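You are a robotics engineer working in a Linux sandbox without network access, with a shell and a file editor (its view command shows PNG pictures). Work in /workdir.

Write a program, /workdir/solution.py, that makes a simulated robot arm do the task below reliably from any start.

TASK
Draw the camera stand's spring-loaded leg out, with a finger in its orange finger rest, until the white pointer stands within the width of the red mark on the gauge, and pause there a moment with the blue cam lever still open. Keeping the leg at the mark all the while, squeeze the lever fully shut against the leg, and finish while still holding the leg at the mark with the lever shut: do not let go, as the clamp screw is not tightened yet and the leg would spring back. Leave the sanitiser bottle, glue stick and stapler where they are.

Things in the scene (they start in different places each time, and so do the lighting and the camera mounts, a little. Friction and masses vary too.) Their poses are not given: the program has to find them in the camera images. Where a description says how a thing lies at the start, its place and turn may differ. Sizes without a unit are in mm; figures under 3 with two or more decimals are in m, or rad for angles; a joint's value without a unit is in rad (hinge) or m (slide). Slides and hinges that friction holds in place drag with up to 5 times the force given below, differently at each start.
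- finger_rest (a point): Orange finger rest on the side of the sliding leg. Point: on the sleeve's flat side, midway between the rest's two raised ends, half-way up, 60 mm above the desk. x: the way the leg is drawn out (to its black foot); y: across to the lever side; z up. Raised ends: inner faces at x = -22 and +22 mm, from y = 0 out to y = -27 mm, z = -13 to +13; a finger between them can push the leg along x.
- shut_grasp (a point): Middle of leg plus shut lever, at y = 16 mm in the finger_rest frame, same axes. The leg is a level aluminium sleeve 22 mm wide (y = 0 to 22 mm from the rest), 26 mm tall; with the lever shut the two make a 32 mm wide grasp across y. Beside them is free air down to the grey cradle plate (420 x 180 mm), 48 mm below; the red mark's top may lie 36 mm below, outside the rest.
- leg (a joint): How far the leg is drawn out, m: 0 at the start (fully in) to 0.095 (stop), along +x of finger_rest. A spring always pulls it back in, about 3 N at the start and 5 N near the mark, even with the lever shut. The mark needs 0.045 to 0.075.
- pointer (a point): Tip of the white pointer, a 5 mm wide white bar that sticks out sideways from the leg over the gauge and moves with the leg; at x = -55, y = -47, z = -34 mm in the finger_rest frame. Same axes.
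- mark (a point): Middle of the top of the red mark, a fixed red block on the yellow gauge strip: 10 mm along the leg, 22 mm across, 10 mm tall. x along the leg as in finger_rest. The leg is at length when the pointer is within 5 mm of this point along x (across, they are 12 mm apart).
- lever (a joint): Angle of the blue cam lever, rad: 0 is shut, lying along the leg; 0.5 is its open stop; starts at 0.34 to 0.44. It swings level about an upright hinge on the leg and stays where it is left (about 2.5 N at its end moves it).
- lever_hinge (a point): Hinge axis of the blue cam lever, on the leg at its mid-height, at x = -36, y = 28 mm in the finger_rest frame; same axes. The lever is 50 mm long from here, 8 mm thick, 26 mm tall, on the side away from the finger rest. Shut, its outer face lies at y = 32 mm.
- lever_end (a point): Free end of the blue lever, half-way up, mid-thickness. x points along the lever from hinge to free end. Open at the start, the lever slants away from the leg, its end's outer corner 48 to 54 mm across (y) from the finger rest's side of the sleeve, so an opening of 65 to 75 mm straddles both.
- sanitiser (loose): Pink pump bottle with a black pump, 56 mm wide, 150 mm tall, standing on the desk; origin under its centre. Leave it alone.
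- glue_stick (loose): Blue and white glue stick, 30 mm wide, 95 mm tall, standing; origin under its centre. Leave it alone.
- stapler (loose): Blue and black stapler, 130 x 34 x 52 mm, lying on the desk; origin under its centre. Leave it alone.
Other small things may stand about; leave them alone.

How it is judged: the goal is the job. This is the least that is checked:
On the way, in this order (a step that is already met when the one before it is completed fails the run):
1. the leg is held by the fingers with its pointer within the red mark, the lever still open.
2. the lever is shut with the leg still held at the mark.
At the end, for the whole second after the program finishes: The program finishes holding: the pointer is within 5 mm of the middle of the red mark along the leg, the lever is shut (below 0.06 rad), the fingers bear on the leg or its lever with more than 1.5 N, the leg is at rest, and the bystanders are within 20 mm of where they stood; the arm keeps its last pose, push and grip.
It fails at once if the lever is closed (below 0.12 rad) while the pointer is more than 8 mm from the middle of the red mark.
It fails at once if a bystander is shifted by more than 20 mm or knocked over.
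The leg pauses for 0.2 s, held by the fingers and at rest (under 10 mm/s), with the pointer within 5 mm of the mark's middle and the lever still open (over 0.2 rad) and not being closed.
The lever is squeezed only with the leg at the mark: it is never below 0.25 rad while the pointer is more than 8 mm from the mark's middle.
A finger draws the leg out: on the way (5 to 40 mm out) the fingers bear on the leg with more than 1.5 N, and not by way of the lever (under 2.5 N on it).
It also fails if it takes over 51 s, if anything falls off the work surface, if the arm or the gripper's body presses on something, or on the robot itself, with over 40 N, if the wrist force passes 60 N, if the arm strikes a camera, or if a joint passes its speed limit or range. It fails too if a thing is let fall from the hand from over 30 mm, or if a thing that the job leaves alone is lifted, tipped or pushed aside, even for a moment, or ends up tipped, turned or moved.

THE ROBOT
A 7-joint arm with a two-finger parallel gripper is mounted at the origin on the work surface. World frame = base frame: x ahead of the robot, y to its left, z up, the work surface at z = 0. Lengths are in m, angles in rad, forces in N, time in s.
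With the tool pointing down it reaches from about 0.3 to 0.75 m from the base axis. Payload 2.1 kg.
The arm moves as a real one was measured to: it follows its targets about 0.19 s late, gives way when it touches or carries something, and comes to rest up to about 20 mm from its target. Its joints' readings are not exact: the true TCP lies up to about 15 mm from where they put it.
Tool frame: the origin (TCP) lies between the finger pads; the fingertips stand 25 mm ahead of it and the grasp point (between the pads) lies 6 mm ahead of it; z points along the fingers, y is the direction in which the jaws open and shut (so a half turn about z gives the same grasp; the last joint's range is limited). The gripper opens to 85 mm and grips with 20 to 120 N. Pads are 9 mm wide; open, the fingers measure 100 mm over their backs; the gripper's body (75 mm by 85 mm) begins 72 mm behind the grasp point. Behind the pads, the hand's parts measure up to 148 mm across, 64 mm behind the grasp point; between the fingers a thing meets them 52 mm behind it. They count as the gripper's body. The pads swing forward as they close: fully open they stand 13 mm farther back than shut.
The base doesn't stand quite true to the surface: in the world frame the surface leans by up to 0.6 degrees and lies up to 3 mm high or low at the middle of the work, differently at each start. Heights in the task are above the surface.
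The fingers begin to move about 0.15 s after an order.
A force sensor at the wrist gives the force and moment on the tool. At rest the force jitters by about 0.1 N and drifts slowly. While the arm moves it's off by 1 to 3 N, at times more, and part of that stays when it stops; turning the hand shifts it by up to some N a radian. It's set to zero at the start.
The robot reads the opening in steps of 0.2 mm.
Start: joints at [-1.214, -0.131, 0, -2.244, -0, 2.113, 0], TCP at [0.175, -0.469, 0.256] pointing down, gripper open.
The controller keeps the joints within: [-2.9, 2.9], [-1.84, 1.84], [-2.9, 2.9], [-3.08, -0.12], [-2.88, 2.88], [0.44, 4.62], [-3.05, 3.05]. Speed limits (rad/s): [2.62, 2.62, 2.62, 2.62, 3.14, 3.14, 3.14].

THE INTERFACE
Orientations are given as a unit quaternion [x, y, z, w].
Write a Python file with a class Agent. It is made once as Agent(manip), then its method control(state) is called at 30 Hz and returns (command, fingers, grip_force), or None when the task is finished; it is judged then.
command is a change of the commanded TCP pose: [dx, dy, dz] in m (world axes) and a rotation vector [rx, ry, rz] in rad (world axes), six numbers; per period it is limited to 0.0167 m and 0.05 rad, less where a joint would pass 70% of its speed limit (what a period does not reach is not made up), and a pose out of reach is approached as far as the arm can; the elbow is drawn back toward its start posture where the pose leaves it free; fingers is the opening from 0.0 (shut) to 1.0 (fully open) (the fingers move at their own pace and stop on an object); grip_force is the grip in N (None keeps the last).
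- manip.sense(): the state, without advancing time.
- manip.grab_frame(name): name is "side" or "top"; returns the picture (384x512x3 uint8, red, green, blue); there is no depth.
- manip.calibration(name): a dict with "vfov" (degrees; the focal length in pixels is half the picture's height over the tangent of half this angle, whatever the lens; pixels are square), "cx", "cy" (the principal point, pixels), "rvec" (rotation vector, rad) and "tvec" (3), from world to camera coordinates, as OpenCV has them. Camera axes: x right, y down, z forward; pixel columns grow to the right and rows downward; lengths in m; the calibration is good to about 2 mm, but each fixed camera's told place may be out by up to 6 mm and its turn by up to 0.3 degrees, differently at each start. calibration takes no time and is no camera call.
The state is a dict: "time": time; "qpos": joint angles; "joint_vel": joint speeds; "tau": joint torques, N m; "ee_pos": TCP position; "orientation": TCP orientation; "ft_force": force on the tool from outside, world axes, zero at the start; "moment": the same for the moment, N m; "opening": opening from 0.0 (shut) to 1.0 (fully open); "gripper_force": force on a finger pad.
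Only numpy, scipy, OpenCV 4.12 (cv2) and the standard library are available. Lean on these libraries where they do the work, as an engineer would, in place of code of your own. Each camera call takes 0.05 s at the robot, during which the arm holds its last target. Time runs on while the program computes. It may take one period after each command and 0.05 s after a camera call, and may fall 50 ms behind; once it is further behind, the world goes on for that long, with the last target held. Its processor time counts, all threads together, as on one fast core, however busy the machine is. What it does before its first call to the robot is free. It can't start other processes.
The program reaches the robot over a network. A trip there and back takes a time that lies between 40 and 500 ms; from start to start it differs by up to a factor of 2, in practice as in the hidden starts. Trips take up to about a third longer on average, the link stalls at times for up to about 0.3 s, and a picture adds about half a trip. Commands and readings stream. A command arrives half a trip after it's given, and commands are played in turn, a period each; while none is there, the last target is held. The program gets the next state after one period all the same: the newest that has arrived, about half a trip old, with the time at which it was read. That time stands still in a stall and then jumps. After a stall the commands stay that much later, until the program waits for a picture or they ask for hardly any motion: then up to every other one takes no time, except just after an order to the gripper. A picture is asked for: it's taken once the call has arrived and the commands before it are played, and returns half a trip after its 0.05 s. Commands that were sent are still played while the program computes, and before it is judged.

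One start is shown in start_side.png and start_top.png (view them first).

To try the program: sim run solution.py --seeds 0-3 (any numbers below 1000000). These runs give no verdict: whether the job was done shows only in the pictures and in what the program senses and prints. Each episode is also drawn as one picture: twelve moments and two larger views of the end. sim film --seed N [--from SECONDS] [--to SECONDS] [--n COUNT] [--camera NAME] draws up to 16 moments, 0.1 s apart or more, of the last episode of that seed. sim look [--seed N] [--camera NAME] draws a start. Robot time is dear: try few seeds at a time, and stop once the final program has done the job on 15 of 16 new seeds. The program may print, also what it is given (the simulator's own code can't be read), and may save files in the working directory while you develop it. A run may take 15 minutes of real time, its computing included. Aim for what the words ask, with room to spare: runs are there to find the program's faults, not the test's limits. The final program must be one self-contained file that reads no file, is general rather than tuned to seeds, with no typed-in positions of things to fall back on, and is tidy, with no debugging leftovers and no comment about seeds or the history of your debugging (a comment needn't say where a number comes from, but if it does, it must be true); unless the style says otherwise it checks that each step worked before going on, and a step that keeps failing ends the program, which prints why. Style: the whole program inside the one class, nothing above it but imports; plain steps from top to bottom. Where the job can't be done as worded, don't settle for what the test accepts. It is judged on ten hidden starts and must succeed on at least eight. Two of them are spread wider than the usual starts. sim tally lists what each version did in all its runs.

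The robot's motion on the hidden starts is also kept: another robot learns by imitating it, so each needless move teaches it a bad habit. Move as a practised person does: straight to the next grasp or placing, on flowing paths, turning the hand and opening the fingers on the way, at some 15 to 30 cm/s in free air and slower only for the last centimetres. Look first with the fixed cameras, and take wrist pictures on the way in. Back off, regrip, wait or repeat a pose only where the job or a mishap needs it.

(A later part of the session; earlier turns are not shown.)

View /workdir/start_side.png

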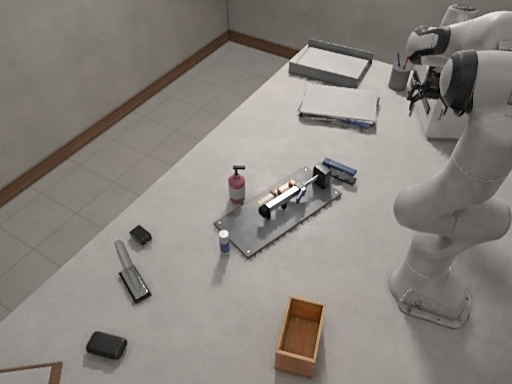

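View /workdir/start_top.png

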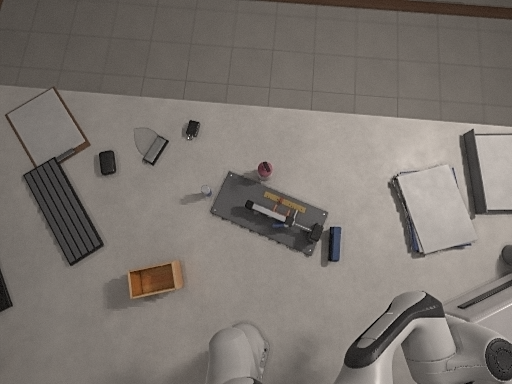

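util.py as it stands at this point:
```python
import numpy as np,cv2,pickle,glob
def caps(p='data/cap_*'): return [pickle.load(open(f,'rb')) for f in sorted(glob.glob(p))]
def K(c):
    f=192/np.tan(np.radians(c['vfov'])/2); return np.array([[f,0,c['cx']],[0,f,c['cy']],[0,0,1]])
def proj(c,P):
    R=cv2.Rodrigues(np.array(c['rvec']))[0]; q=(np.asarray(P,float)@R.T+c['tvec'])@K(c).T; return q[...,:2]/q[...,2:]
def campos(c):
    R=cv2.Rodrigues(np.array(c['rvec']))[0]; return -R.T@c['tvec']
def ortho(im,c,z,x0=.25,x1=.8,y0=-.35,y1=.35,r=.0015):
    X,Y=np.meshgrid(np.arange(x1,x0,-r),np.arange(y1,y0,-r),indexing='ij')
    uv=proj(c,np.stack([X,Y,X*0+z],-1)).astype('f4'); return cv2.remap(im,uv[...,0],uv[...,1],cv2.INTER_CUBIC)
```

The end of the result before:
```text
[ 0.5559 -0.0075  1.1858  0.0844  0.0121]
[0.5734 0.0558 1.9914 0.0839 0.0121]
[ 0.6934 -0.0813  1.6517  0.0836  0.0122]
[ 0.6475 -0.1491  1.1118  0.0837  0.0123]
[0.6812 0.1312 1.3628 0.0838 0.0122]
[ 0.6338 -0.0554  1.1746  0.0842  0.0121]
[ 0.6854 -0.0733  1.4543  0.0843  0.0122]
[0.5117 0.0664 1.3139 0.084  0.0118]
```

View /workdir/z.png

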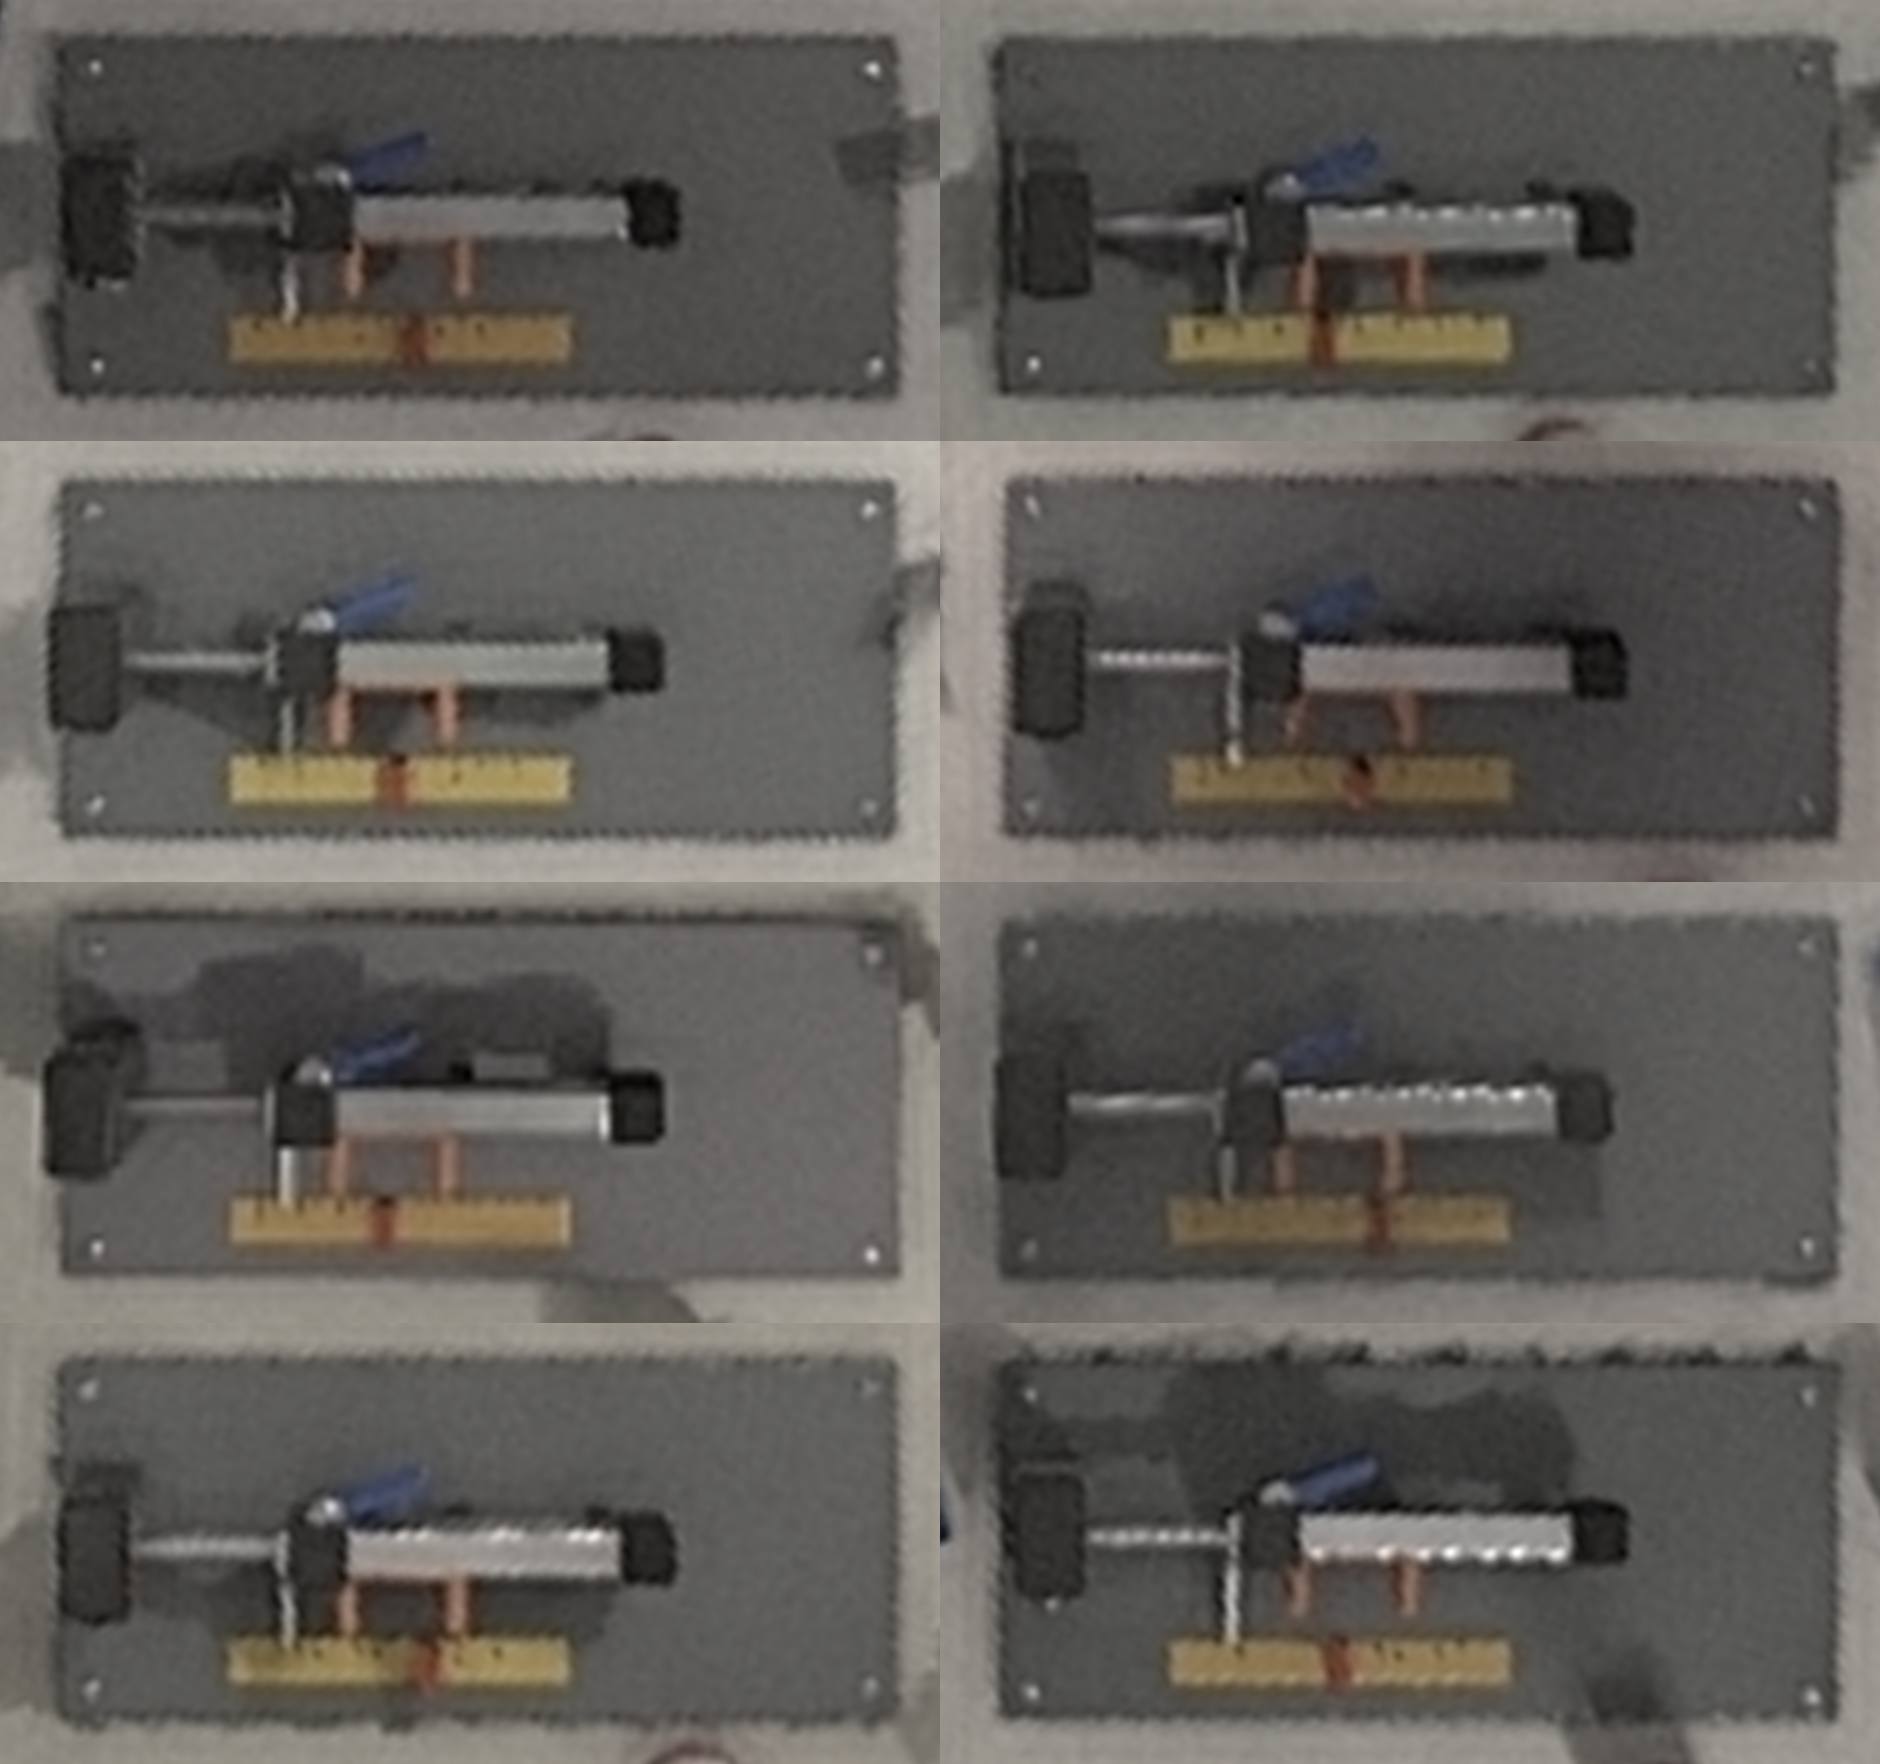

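```bash
cd /workdir; cat > probe.py <<'E'
import numpy as np, pickle, time, cv2
from scipy.spatial.transform import Rotation as Ro
PS={0:0}
class Agent:
    def __init__(s, m):
        s.m=m; s.g=s.run(); s.log=[]; s.pics=[]; s.op=1.
        s.cal={n:m.calibration(n) for n in('top','side')}
    def control(s, st):
        s.st=st
        c=next(s.g,None)
        if c is None:
            pickle.dump(dict(log=s.log,pics=s.pics,cal=s.cal,pose=s.pose),open('/workdir/data/probe_%d.pkl'%time.time_ns(),'wb')); return None
        s.log.append(dict(st,cp=s.p.copy(),cq=s.R.as_quat(),op=s.op))
        return c,s.op,20
    def move(s,p,R,T):
        n=int(T*30);p0=s.p.copy();R0=s.R;w=(R*R0.inv()).as_rotvec()
        for i in range(1,n+1):
            t=i/n;t=t**3*(10-15*t+6*t*t)
            q=p0+(p-p0)*t;Q=Ro.from_rotvec(w*t)*R0
            c=np.r_[q-s.p,(Q*s.R.inv()).as_rotvec()];s.p=q;s.R=Q
            yield c
    def wait(s,T):
        for i in range(int(T*30)): yield np.zeros(6)
    def snap(s):
        d={n:s.m.grab_frame(n) for n in('top','side')};d['st']=s.m.sense();s.pics.append(d)
    def run(s):
        import glob
        caps=[pickle.load(open(f,'rb')) for f in sorted(glob.glob('/workdir/data/cap_*'))]
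        k=np.argmin([np.abs(c['cal']['top']['tvec']-s.cal['top']['tvec']).sum() for c in caps])
        x,y,a=np.load('/workdir/ps.npy')[k][:3]
        F=Ro.from_euler('z',a);o=np.array([x,y,.06])+F.apply([0,.059,0]);s.pose=(o,a)
        s.p=s.st['ee_pos'].copy();s.R=Ro.from_quat(s.st['orientation'])
        s.snap()
        down=Ro.from_euler('y',np.pi)
        ori=lambda l:F*Ro.from_euler('y',np.radians(l))*down
        yield from s.move(o+F.apply([0,.025,.075]),ori(0),3.5); yield from s.wait(1.2); s.snap()
        yield from s.move(o+F.apply([0,.025,.075]),ori(25),1.5); yield from s.wait(1.2); s.snap()
        yield from s.move(o+F.apply([0.06,.025,.075]),ori(25),2.5); yield from s.wait(1.2); s.snap()
        for i in range(45):
            s.op-=.6/45; yield np.zeros(6)
        yield from s.wait(1.)
        yield from s.move(o+F.apply([0.06,.025,.075]),ori(-25),2.5); yield from s.wait(1.2); s.snap()
E
sim run probe.py --seeds 0-1; ls pics data
```

```text
seed 0: ran (22.5 s)
  peaks (forces smoothed over 0.04 s; joint_speed as a share of its limit): {'wrist_N': 0.57, 'joint_speed': 0.33}
seed 1: ran (22.39 s)
  peaks (forces smoothed over 0.04 s; joint_speed as a share of its limit): {'wrist_N': 0.58, 'joint_speed': 0.32}
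seed 0 drawn, picture: /workdir/pics/film_10_0.png
seed 1 drawn, picture: /workdir/pics/film_10_1.png
2 run
data:
cap_1799214821449657180.pkl
cap_1799214821708425831.pkl
cap_1799214822382673479.pkl
cap_1799214822953215167.pkl
cap_1799214826722534032.pkl
cap_1799214827002973523.pkl
cap_1799214827082109372.pkl
cap_1799214827913593630.pkl
probe_1799214961532882132.pkl
probe_1799214961833013433.pkl

pics:
film_10_0.png
film_10_1.png
look_1.png
look_2.png
```

View /workdir/pics/film_10_0.png

```bash
cd /workdir; cat > a2.py <<'E'
from util import *
from scipy.spatial.transform import Rotation as Ro
np.set_printoptions(precision=1,suppress=True,linewidth=200)
rows=[]
for d in caps('data/probe*'):
  for n in('top','side'):
    u,v=proj(d['cal'][n],d['pose'][0]+[0,0,.05]).astype(int)
    rows.append(np.hstack([cv2.resize(p[n][v-55:v+45,u-55:u+45],None,fx=4.8,fy=4.8,interpolation=cv2.INTER_CUBIC) for p in d['pics'][1:]]))
  F=Ro.from_euler('z',d['pose'][1]).inv()
  for l in d['log'][::9]:
    print('%.2f'%l['time'],F.apply(l['cp']-d['pose'][0])*1e3,F.apply(l['ee_pos']-l['cp'])*1e3,np.degrees(F.apply((Ro.from_quat(l['orientation'])*Ro.from_quat(l['cq']).inv()).as_rotvec())),F.apply(l['ft_force']),'%.3f %.3f'%(l['op'],l['opening']))
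cv2.imwrite('z.png',np.vstack(rows)[...,::-1])
E
python3 a2.py; python3 -c "import matplotlib"
```

View /workdir/z.png

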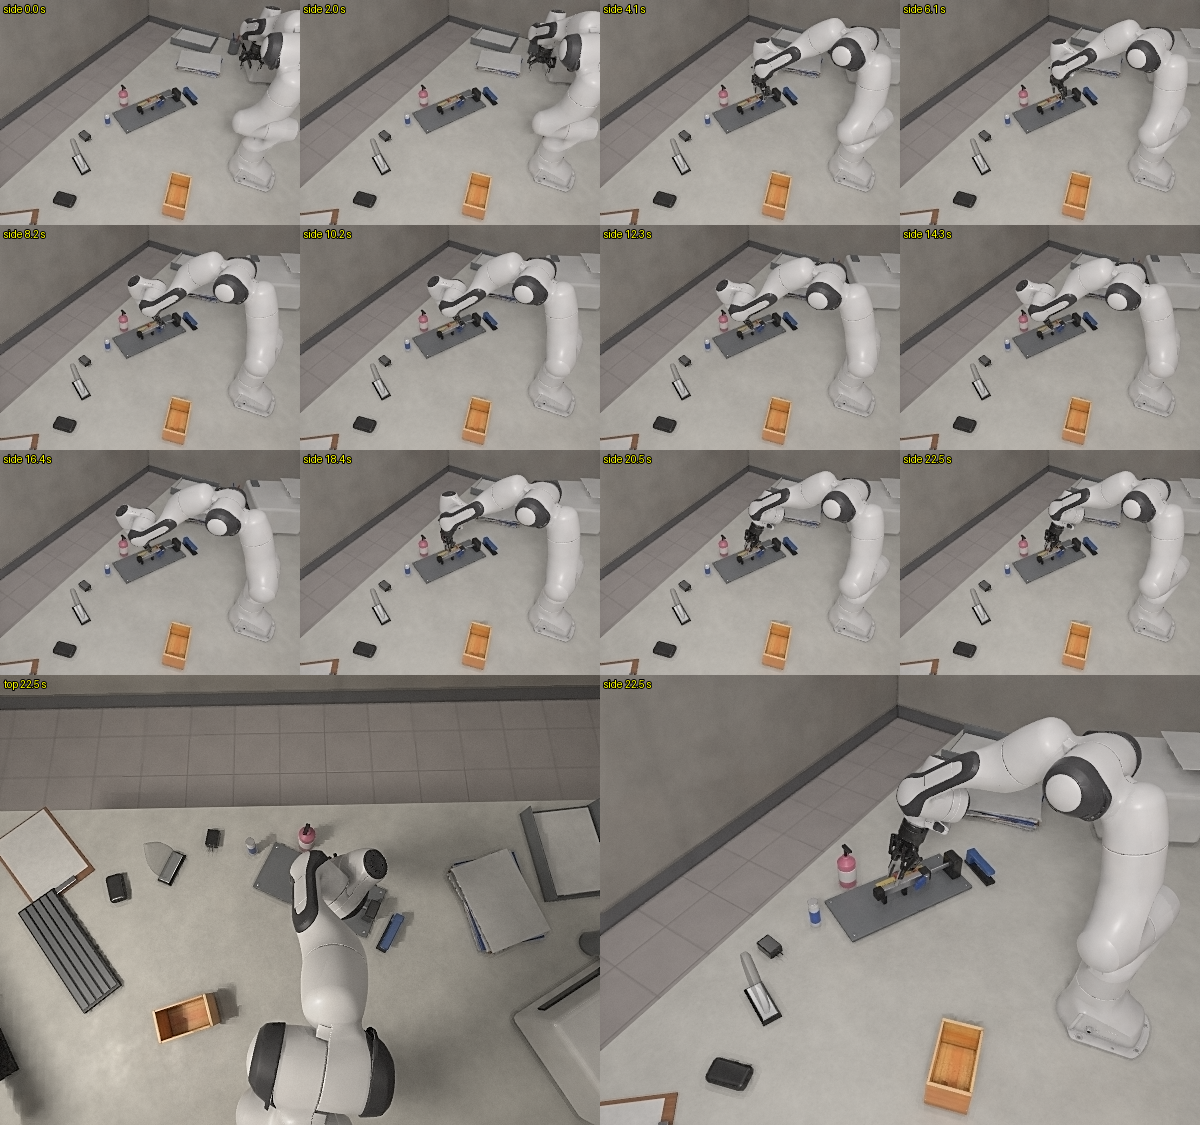

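```text
0.00 [-495.9  223.4  194.8] [-0.  0.  0.] [ 0. -0.  0.] [0. 0. 0.] 1.000 1.000
0.92 [-492.2  221.9  193.9] [-3.7  1.5  0.9] [-0.  -0.   0.3] [ 0.1 -0.   0.1] 1.000 1.000
1.24 [-473.9  214.6  189.5] [-22.    8.8   5.3] [ 0.  -0.   2.1] [-0.   0.1  0. ] 1.000 1.000
1.51 [-435.4  199.2  180.2] [-57.3  22.6  13.5] [ 0.1 -0.1  5.6] [ 0.2  0.  -0.3] 1.000 1.000
1.83 [-377.4  176.   166.2] [-87.3  32.4  17.7] [ 1.1 -0.7  8.6] [-0.1  0.4  0. ] 1.000 1.000
2.13 [-304.9  147.   148.6] [-114.1   40.4   23.2] [ 1.4 -0.7 11.3] [-0.5  0.8  0.9] 1.000 1.000
2.41 [-225.8  115.4  129.5] [-132.8   47.8   29.1] [ 1.4 -0.6 13.3] [ 0.3 -1.3 -0.4] 1.000 1.000
2.73 [-149.3   84.7  111.1] [-124.3   49.9   32.4] [ 1.1  0.2 12.9] [ 1.9 -1.1 -2.5] 1.000 1.000
3.02 [-84.   58.6  95.3] [-110.5   52.8   29.8] [ 0.6  0.2 11.6] [-1.9 -1.3  2.5] 1.000 1.000
3.35 [-36.5  39.6  83.8] [-81.5  45.1  22.8] [0.6 0.3 8.6] [-2.  -1.4  0.2] 1.000 1.000
3.64 [-9.5 28.8 77.3] [-52.9  33.5  15.2] [0.8 0.2 5.9] [-0.6 -0.3 -2.3] 1.000 1.000
3.95 [-0.5 25.2 75.1] [-22.1  19.9   6.2] [ 0.9 -0.   3.1] [ 0.6 -1.1 -0.7] 1.000 1.000
4.24 [ 0. 25. 75.] [-5.5 10.5  0.4] [ 0.8 -0.2  1.4] [-0.3 -2.1  0.4] 1.000 1.000
4.53 [ 0. 25. 75.] [-2.7  6.8 -1.3] [0.7 0.1 1. ] [ 0.2 -1.4 -0.5] 1.000 1.000
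4.84 [ 0. 25. 75.] [-4.3  5.7 -1.6] [0.6 0.5 1. ] [-0.1 -1.3 -0.1] 1.000 1.000
5.15 [ 0. 25. 75.] [-5.1  5.2 -2. ] [0.5 0.9 1. ] [-0.5 -1.  -0.5] 1.000 1.000
6.26 [ 0. 25. 75.] [-4.7  4.9 -2.6] [0.5 0.9 0.5] [-0.1 -1.5 -0.3] 1.000 1.000
6.55 [ 0. 25. 75.] [-4.8  4.9 -2.6] [ 0.5 -2.7  0.5] [-0.4 -1.4 -0.3] 1.000 1.000
6.84 [ 0. 25. 75.] [-3.2  4.6 -2.4] [  0.4 -10.6   0.7] [-0.4 -1.5 -0.2] 1.000 1.000
7.14 [ 0. 25. 75.] [-2.   5.1 -1.8] [  0.1 -14.1   0.9] [ 0.  -1.   1.1] 1.000 1.000
7.44 [ 0. 25. 75.] [ 0.   7.3 -1.4] [  0.4 -10.    0.9] [ 0.3 -0.7 -0.9] 1.000 1.000
7.76 [ 0. 25. 75.] [ 1.9  6.8 -3. ] [ 0.5 -3.2  0.9] [ 0.3 -1.1 -0.5] 1.000 1.000
8.05 [ 0. 25. 75.] [ 2.   4.3 -4.6] [ 0.5 -1.2  0.9] [ 0.2 -1.3 -1.2] 1.000 1.000
8.35 [ 0. 25. 75.] [-0.1  2.6 -3.8] [ 0.3 -0.9  0.8] [-1.1 -1.3 -0.1] 1.000 1.000
8.65 [ 0. 25. 75.] [-0.6  2.2 -3.3] [ 0.2 -0.6  0.8] [-0.9 -1.6 -1. ] 1.000 1.000
9.72 [ 0.1 25.  75. ] [-2.   1.5 -2.3] [-0.1 -0.1  0.9] [-0.6 -1.2 -0.8] 1.000 1.000
10.01 [ 2.4 25.  75. ] [-4.4  1.5 -2.3] [-0.1 -0.1  0.9] [-0.7 -1.2 -0.9] 1.000 1.000
10.30 [ 9.3 25.  75. ] [-11.3   1.4  -2.1] [-0.1  0.1  0.9] [-0.7 -1.6 -0.5] 1.000 1.000
10.62 [20.4 25.  75. ] [-18.4   1.2  -2. ] [-0.2  0.1  1.2] [-0.7 -2.  -0.5] 1.000 1.000
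10.93 [33.7 25.  75. ] [-22.2   1.1  -2.2] [-0.2 -0.1  1.5] [-1.  -1.9 -1.5] 1.000 1.000
11.22 [46.2 25.  75. ] [-22.3   1.3  -2.1] [-0.2 -0.1  1.6] [-0.3 -1.3 -0.8] 1.000 1.000
11.53 [55.2 25.  75. ] [-17.6   1.4  -2.2] [-0.2 -0.1  1.6] [-0.8 -1.4 -0.9] 1.000 1.000
11.82 [59.4 25.  75. ] [-11.1   1.2  -2.3] [-0.2 -0.1  1.6] [-0.9 -1.1 -0.5] 1.000 1.000
12.13 [60. 25. 75.] [-4.8  0.6 -2.6] [-0.2 -0.1  1.6] [-0.4 -1.6 -1.1] 1.000 1.000
12.42 [60. 25. 75.] [-2.8  0.2 -2.8] [-0.2 -0.   1.5] [-0.3 -0.7 -0.9] 1.000 1.000
12.72 [60. 25. 75.] [-2.9  0.1 -2.7] [-0.2 -0.   1.4] [-0.3 -1.2 -1. ] 1.000 1.000
13.02 [60. 25. 75.] [-2.9  0.2 -2.6] [-0.2  0.   1.3] [-0.2 -1.7 -0.8] 1.000 1.000
13.33 [60. 25. 75.] [-2.9  0.3 -2.6] [-0.2  0.   1.3] [-0.4 -1.4 -0.8] 0.987 1.000
14.43 [60. 25. 75.] [-2.9  0.4 -2.5] [-0.3  0.1  1.2] [-0.6 -1.5 -1. ] 0.867 1.000
14.74 [60. 25. 75.] [-3.   0.5 -2.5] [-0.3  0.1  1.1] [-0.5 -1.3 -1. ] 0.747 0.920
15.03 [60. 25. 75.] [-3.   0.5 -2.5] [-0.3  0.1  1.1] [-0.5 -1.5 -0.8] 0.627 0.801
15.33 [60. 25. 75.] [-2.9  0.6 -2.5] [-0.3  0.1  1. ] [-0.5 -1.3 -0.8] 0.507 0.683
15.64 [60. 25. 75.] [-3.   0.6 -2.4] [-0.3  0.1  1. ] [-0.7 -1.5 -0.8] 0.400 0.561
15.90 [60. 25. 75.] [-3.   0.7 -2.4] [-0.3  0.2  1. ] [-0.5 -1.5 -0.9] 0.400 0.456
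16.23 [60. 25. 75.] [-3.   0.7 -2.4] [-0.3  0.2  0.9] [-0.4 -1.5 -0.9] 0.400 0.401
16.52 [60. 25. 75.] [-3.   0.7 -2.4] [-0.3  0.2  0.9] [-0.3 -1.2 -0.6] 0.400 0.401
16.81 [60. 25. 75.] [-3.   0.8 -2.4] [-0.3  0.5  0.9] [-0.3 -1.  -0.9] 0.400 0.401
17.12 [60. 25. 75.] [-3.   0.8 -2.4] [-0.4  3.6  0.8] [-0.4 -1.4 -0.5] 0.400 0.401
17.43 [60. 25. 75.] [-2.6  2.1 -3.2] [-0.1 10.1  0.1] [-0.9 -1.5 -1.4] 0.400 0.401
17.71 [60. 25. 75.] [ 1.4 -1.4 -5.5] [ 0.3 17.2 -0.5] [-0.4 -0.1 -0.8] 0.400 0.401
18.02 [60. 25. 75.] [ 0.  -8.7 -7.3] [ 0.6 19.9 -0.6] [-0.1 -0.6 -1. ] 0.400 0.401
18.33 [60. 25. 75.] [-0.4 -8.1 -6.9] [ 1.1 17.7 -0.3] [-0.3 -2.   0.9] 0.400 0.401
18.63 [60. 25. 75.] [-0.9 -5.7 -6.7] [ 1.4 12.8 -0.1] [ 0.3 -0.8 -0.4] 0.400 0.401
18.94 [60. 25. 75.] [-1.2 -4.  -6.7] [1.6 6.9 0.1] [ 0.1 -1.8  0.5] 0.400 0.401
19.24 [60. 25. 75.] [-1.9 -3.9 -6.8] [1.4 2.3 0.1] [-0.4 -0.7  0.7] 0.400 0.401
19.52 [60. 25. 75.] [-1.3 -3.7 -6.6] [1.4 1.1 0. ] [-0.4 -1.8  0.5] 0.400 0.401
19.84 [60. 25. 75.] [-0.1 -3.3 -6.3] [1.4 1.  0.1] [-0.  -1.5  0.7] 0.400 0.401
20.10 [60. 25. 75.] [ 0.  -3.3 -6.1] [1.4 0.9 0.1] [-0.1 -1.5  0.9] 0.400 0.401
0.00 [-315.8  519.1  194.8] [-0.  0.  0.] [-0. -0. -0.] [0. 0. 0.] 1.000 1.000
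0.84 [-313.5  515.4  193.9] [-2.3  3.7  0.9] [ 0. -0. -0.] [-0.  -0.1  0.1] 1.000 1.000
1.15 [-301.8  497.2  189.4] [-14.   21.9   5.3] [-0.  -0.  -0.2] [ 0.1 -0.  -0. ] 1.000 1.000
1.47 [-277.3  458.9  180.2] [-36.3  55.7  11.8] [ 0.  -0.4  0.1] [ 0.5 -0.3 -0.6] 1.000 1.000
1.77 [-240.4  401.1  166.1] [-58.3  85.7  15.7] [ 0.3 -1.6  0.4] [ 0.7  1.1 -0.3] 1.000 1.000
2.08 [-194.2  328.8  148.6] [-75.2 106.7  22.9] [ 0.3 -1.8  0.3] [-0.3 -1.1 -0.1] 1.000 1.000
2.39 [-143.8  250.   129.5] [-79.7 112.5  26.1] [ 0.4 -1.7  0.3] [ 0.3 -1.2  1.6] 1.000 1.000
2.68 [-95.1 173.8 111.1] [-79.1 115.5  27.9] [ 0.7 -1.4  0.3] [-1.4  0.6  1.4] 1.000 1.000
2.99 [-53.5 108.7  95.3] [-65.2 103.6  28.8] [ 1.  -0.3  0.4] [ 0.5  1.2 -0.4] 1.000 1.000
3.28 [-23.2  61.4  83.8] [-46.1  88.7  23. ] [0.7 0.4 0.3] [ 0.8 -1.3 -1.2] 1.000 1.000
3.58 [-6.1 34.5 77.3] [-27.4  61.2  16.4] [0.6 0.3 0.4] [ 0.3  0.1 -1.9] 1.000 1.000
3.89 [-0.3 25.5 75.1] [-10.4  32.2   8.1] [0.7 0.  0.6] [ 0.2  0.3 -0.2] 1.000 1.000
4.18 [ 0. 25. 75.] [ 1.8 12.9  2.4] [ 0.8 -0.4  0.8] [ 0.1 -0.3 -0. ] 1.000 1.000
4.48 [ 0. 25. 75.] [2.8 8.  0.5] [ 0.8 -0.6  0.8] [ 0.2 -0.  -0.1] 1.000 1.000
4.78 [ 0. 25. 75.] [2.3 7.8 0.5] [ 0.8 -0.5  0.8] [ 0.3 -0.1  0. ] 1.000 1.000
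5.08 [ 0. 25. 75.] [2.2 7.8 0.4] [ 0.8 -0.4  0.8] [ 0.4 -0.   0.1] 1.000 1.000
6.15 [ 0. 25. 75.] [2.  7.8 0.2] [ 0.9 -0.5  0.8] [0.3 0.  0.3] 1.000 1.000
6.46 [ 0. 25. 75.] [2.  7.8 0.2] [ 0.9 -4.   0.8] [0.4 0.2 0.2] 1.000 1.000
6.75 [ 0. 25. 75.] [0.6 5.9 0.8] [  1.  -10.9   0.7] [-0.3 -0.4  0.2] 1.000 1.000
7.04 [ 0. 25. 75.] [-1.   0.7  1.3] [  1.3 -13.6   0.4] [ 0.4 -0.9 -0.2] 1.000 1.000
7.34 [ 0. 25. 75.] [-1.5 -0.  -1.1] [ 1.6 -9.3  0.2] [0.6 0.5 0.5] 1.000 1.000
7.66 [ 0. 25. 75.] [ 1.8 -2.5 -1.7] [ 0.7 -2.5  0.5] [0.5 0.5 0.7] 1.000 1.000
7.96 [ 0. 25. 75.] [ 1.6 -3.1 -1.7] [ 0.3 -0.8  0.7] [ 0.5 -0.6  0.6] 1.000 1.000
8.26 [ 0. 25. 75.] [ 0.4 -2.8 -1.6] [ 0.3 -0.7  0.6] [ 0.6 -0.3  0.7] 1.000 1.000
8.55 [ 0. 25. 75.] [ 0.5 -2.8 -1.7] [ 0.3 -0.7  0.7] [ 0.8 -0.4  0.9] 1.000 1.000
9.64 [ 0.1 25.  75. ] [ 0.4 -2.8 -1.7] [ 0.3 -0.6  0.7] [ 0.7 -0.4  0.7] 1.000 1.000
9.93 [ 2.4 25.  75. ] [-2.  -2.7 -1.7] [ 0.3 -0.6  0.7] [ 0.9 -0.2  0.8] 1.000 1.000
10.26 [ 9.3 25.  75. ] [-8.4 -2.9 -1.7] [ 0.3 -0.6  0.7] [ 0.5 -0.5  0.9] 1.000 1.000
10.56 [20.4 25.  75. ] [-15.4  -4.3  -1.9] [ 0.2 -0.6  0.8] [ 0.2 -0.1 -0.2] 1.000 1.000
10.85 [33.7 25.  75. ] [-20.1  -5.6  -3.1] [ 0.1 -0.6  1. ] [ 1.6 -0.2  1. ] 1.000 1.000
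11.17 [46.2 25.  75. ] [-20.1  -6.6  -4.3] [ 0.1 -0.4  1.1] [ 0.3 -0.2  0.6] 1.000 1.000
11.46 [55.2 25.  75. ] [-17.2  -7.4  -5.2] [ 0.1 -0.2  1.3] [ 0.2 -0.5  0.4] 1.000 1.000
11.74 [59.4 25.  75. ] [-11.4  -8.1  -5.8] [ 0.2 -0.   1.4] [ 0.1 -0.5  0.6] 1.000 1.000
12.05 [60. 25. 75.] [-4.4 -8.4 -6.2] [ 0.2 -0.   1.4] [ 0.2 -0.6  0.5] 1.000 1.000
12.37 [60. 25. 75.] [-1.6 -8.5 -6.2] [0.2 0.  1.4] [ 0.7 -0.2  0.5] 1.000 1.000
12.62 [60. 25. 75.] [-1.9 -8.4 -6.1] [0.2 0.  1.4] [ 0.8 -0.3  0.9] 1.000 1.000
12.93 [60. 25. 75.] [-2.  -8.4 -6.1] [0.2 0.  1.4] [ 0.7 -0.2  1. ] 1.000 1.000
13.27 [60. 25. 75.] [-2.  -8.4 -6.1] [0.2 0.  1.4] [ 1.  -0.4  0.8] 0.987 1.000
14.34 [60. 25. 75.] [-2.  -8.4 -6.1] [0.2 0.1 1.4] [ 1.  -0.3  0.9] 0.867 1.000
14.62 [60. 25. 75.] [-2.  -8.4 -6.1] [0.2 0.1 1.4] [ 0.9 -0.3  0.7] 0.747 0.920
14.90 [60. 25. 75.] [-2.  -8.4 -6.1] [0.2 0.1 1.4] [ 1.  -0.4  0.7] 0.627 0.815
15.23 [60. 25. 75.] [-2.1 -8.4 -6.1] [0.2 0.1 1.4] [ 1.  -0.2  0.9] 0.507 0.683
15.53 [60. 25. 75.] [-2.1 -8.4 -6.1] [0.2 0.1 1.4] [ 0.8 -0.3  0.6] 0.400 0.561
15.81 [60. 25. 75.] [-2.1 -8.3 -6.1] [0.2 0.1 1.4] [ 0.9 -0.4  0.7] 0.400 0.448
16.14 [60. 25. 75.] [-2.1 -8.4 -6. ] [0.2 0.1 1.4] [ 0.8 -0.1  0.5] 0.400 0.401
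16.40 [60. 25. 75.] [-2.1 -8.3 -6.1] [0.2 0.1 1.4] [ 0.7 -0.2  0.6] 0.400 0.401
16.70 [60. 25. 75.] [-2.1 -8.4 -6.1] [0.2 0.5 1.4] [1.  0.1 0.7] 0.400 0.401
17.02 [60. 25. 75.] [-2.1 -8.3 -6.1] [0.2 3.5 1.4] [0.9 0.1 0.7] 0.400 0.401
17.31 [60. 25. 75.] [-1.8 -7.2 -6.2] [0.  9.8 0.2] [ 0.4 -0.6 -0.3] 0.400 0.401
17.63 [60. 25. 75.] [-0.5 -2.2 -5.3] [ 1.3 15.5 -0.6] [0.7 0.2 0.1] 0.400 0.401
17.91 [60. 25. 75.] [ 1.6 -0.1 -4.6] [ 1.7 18.5 -0.3] [ 0.7 -0.9 -0.1] 0.400 0.401
18.23 [60. 25. 75.] [ 1.2  2.7 -5. ] [ 0.7 16.6 -0.3] [-0.   0.1  0.7] 0.400 0.401
18.52 [60. 25. 75.] [ 0.2  5.7 -0.5] [-0.1 12.8 -0.5] [0.3 0.3 0.8] 0.400 0.401
18.83 [60. 25. 75.] [-0.4  5.8 -0.8] [ 0.   7.  -0.5] [ 0.  -0.1 -0. ] 0.400 0.401
19.12 [60. 25. 75.] [-2.1  4.7 -3. ] [ 0.2  3.  -0.5] [-1.   0.4 -1.3] 0.400 0.401
19.43 [60. 25. 75.] [-3.5  3.9 -3.5] [ 0.3  2.  -0.6] [-0.5 -0.5 -0.7] 0.400 0.401
19.73 [60. 25. 75.] [-2.5  3.3 -3.3] [ 0.3  1.9 -0.5] [-0.3  0.  -0.6] 0.400 0.401
20.04 [60. 25. 75.] [-2.4  3.3 -3.3] [ 0.2  1.8 -0.5] [-0.4  0.3 -0.6] 0.400 0.401
Traceback (most recent call last):
  File "<string>", line 1, in <module>
    import matplotlib
ModuleNotFoundError: No module named 'matplotlib'
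```

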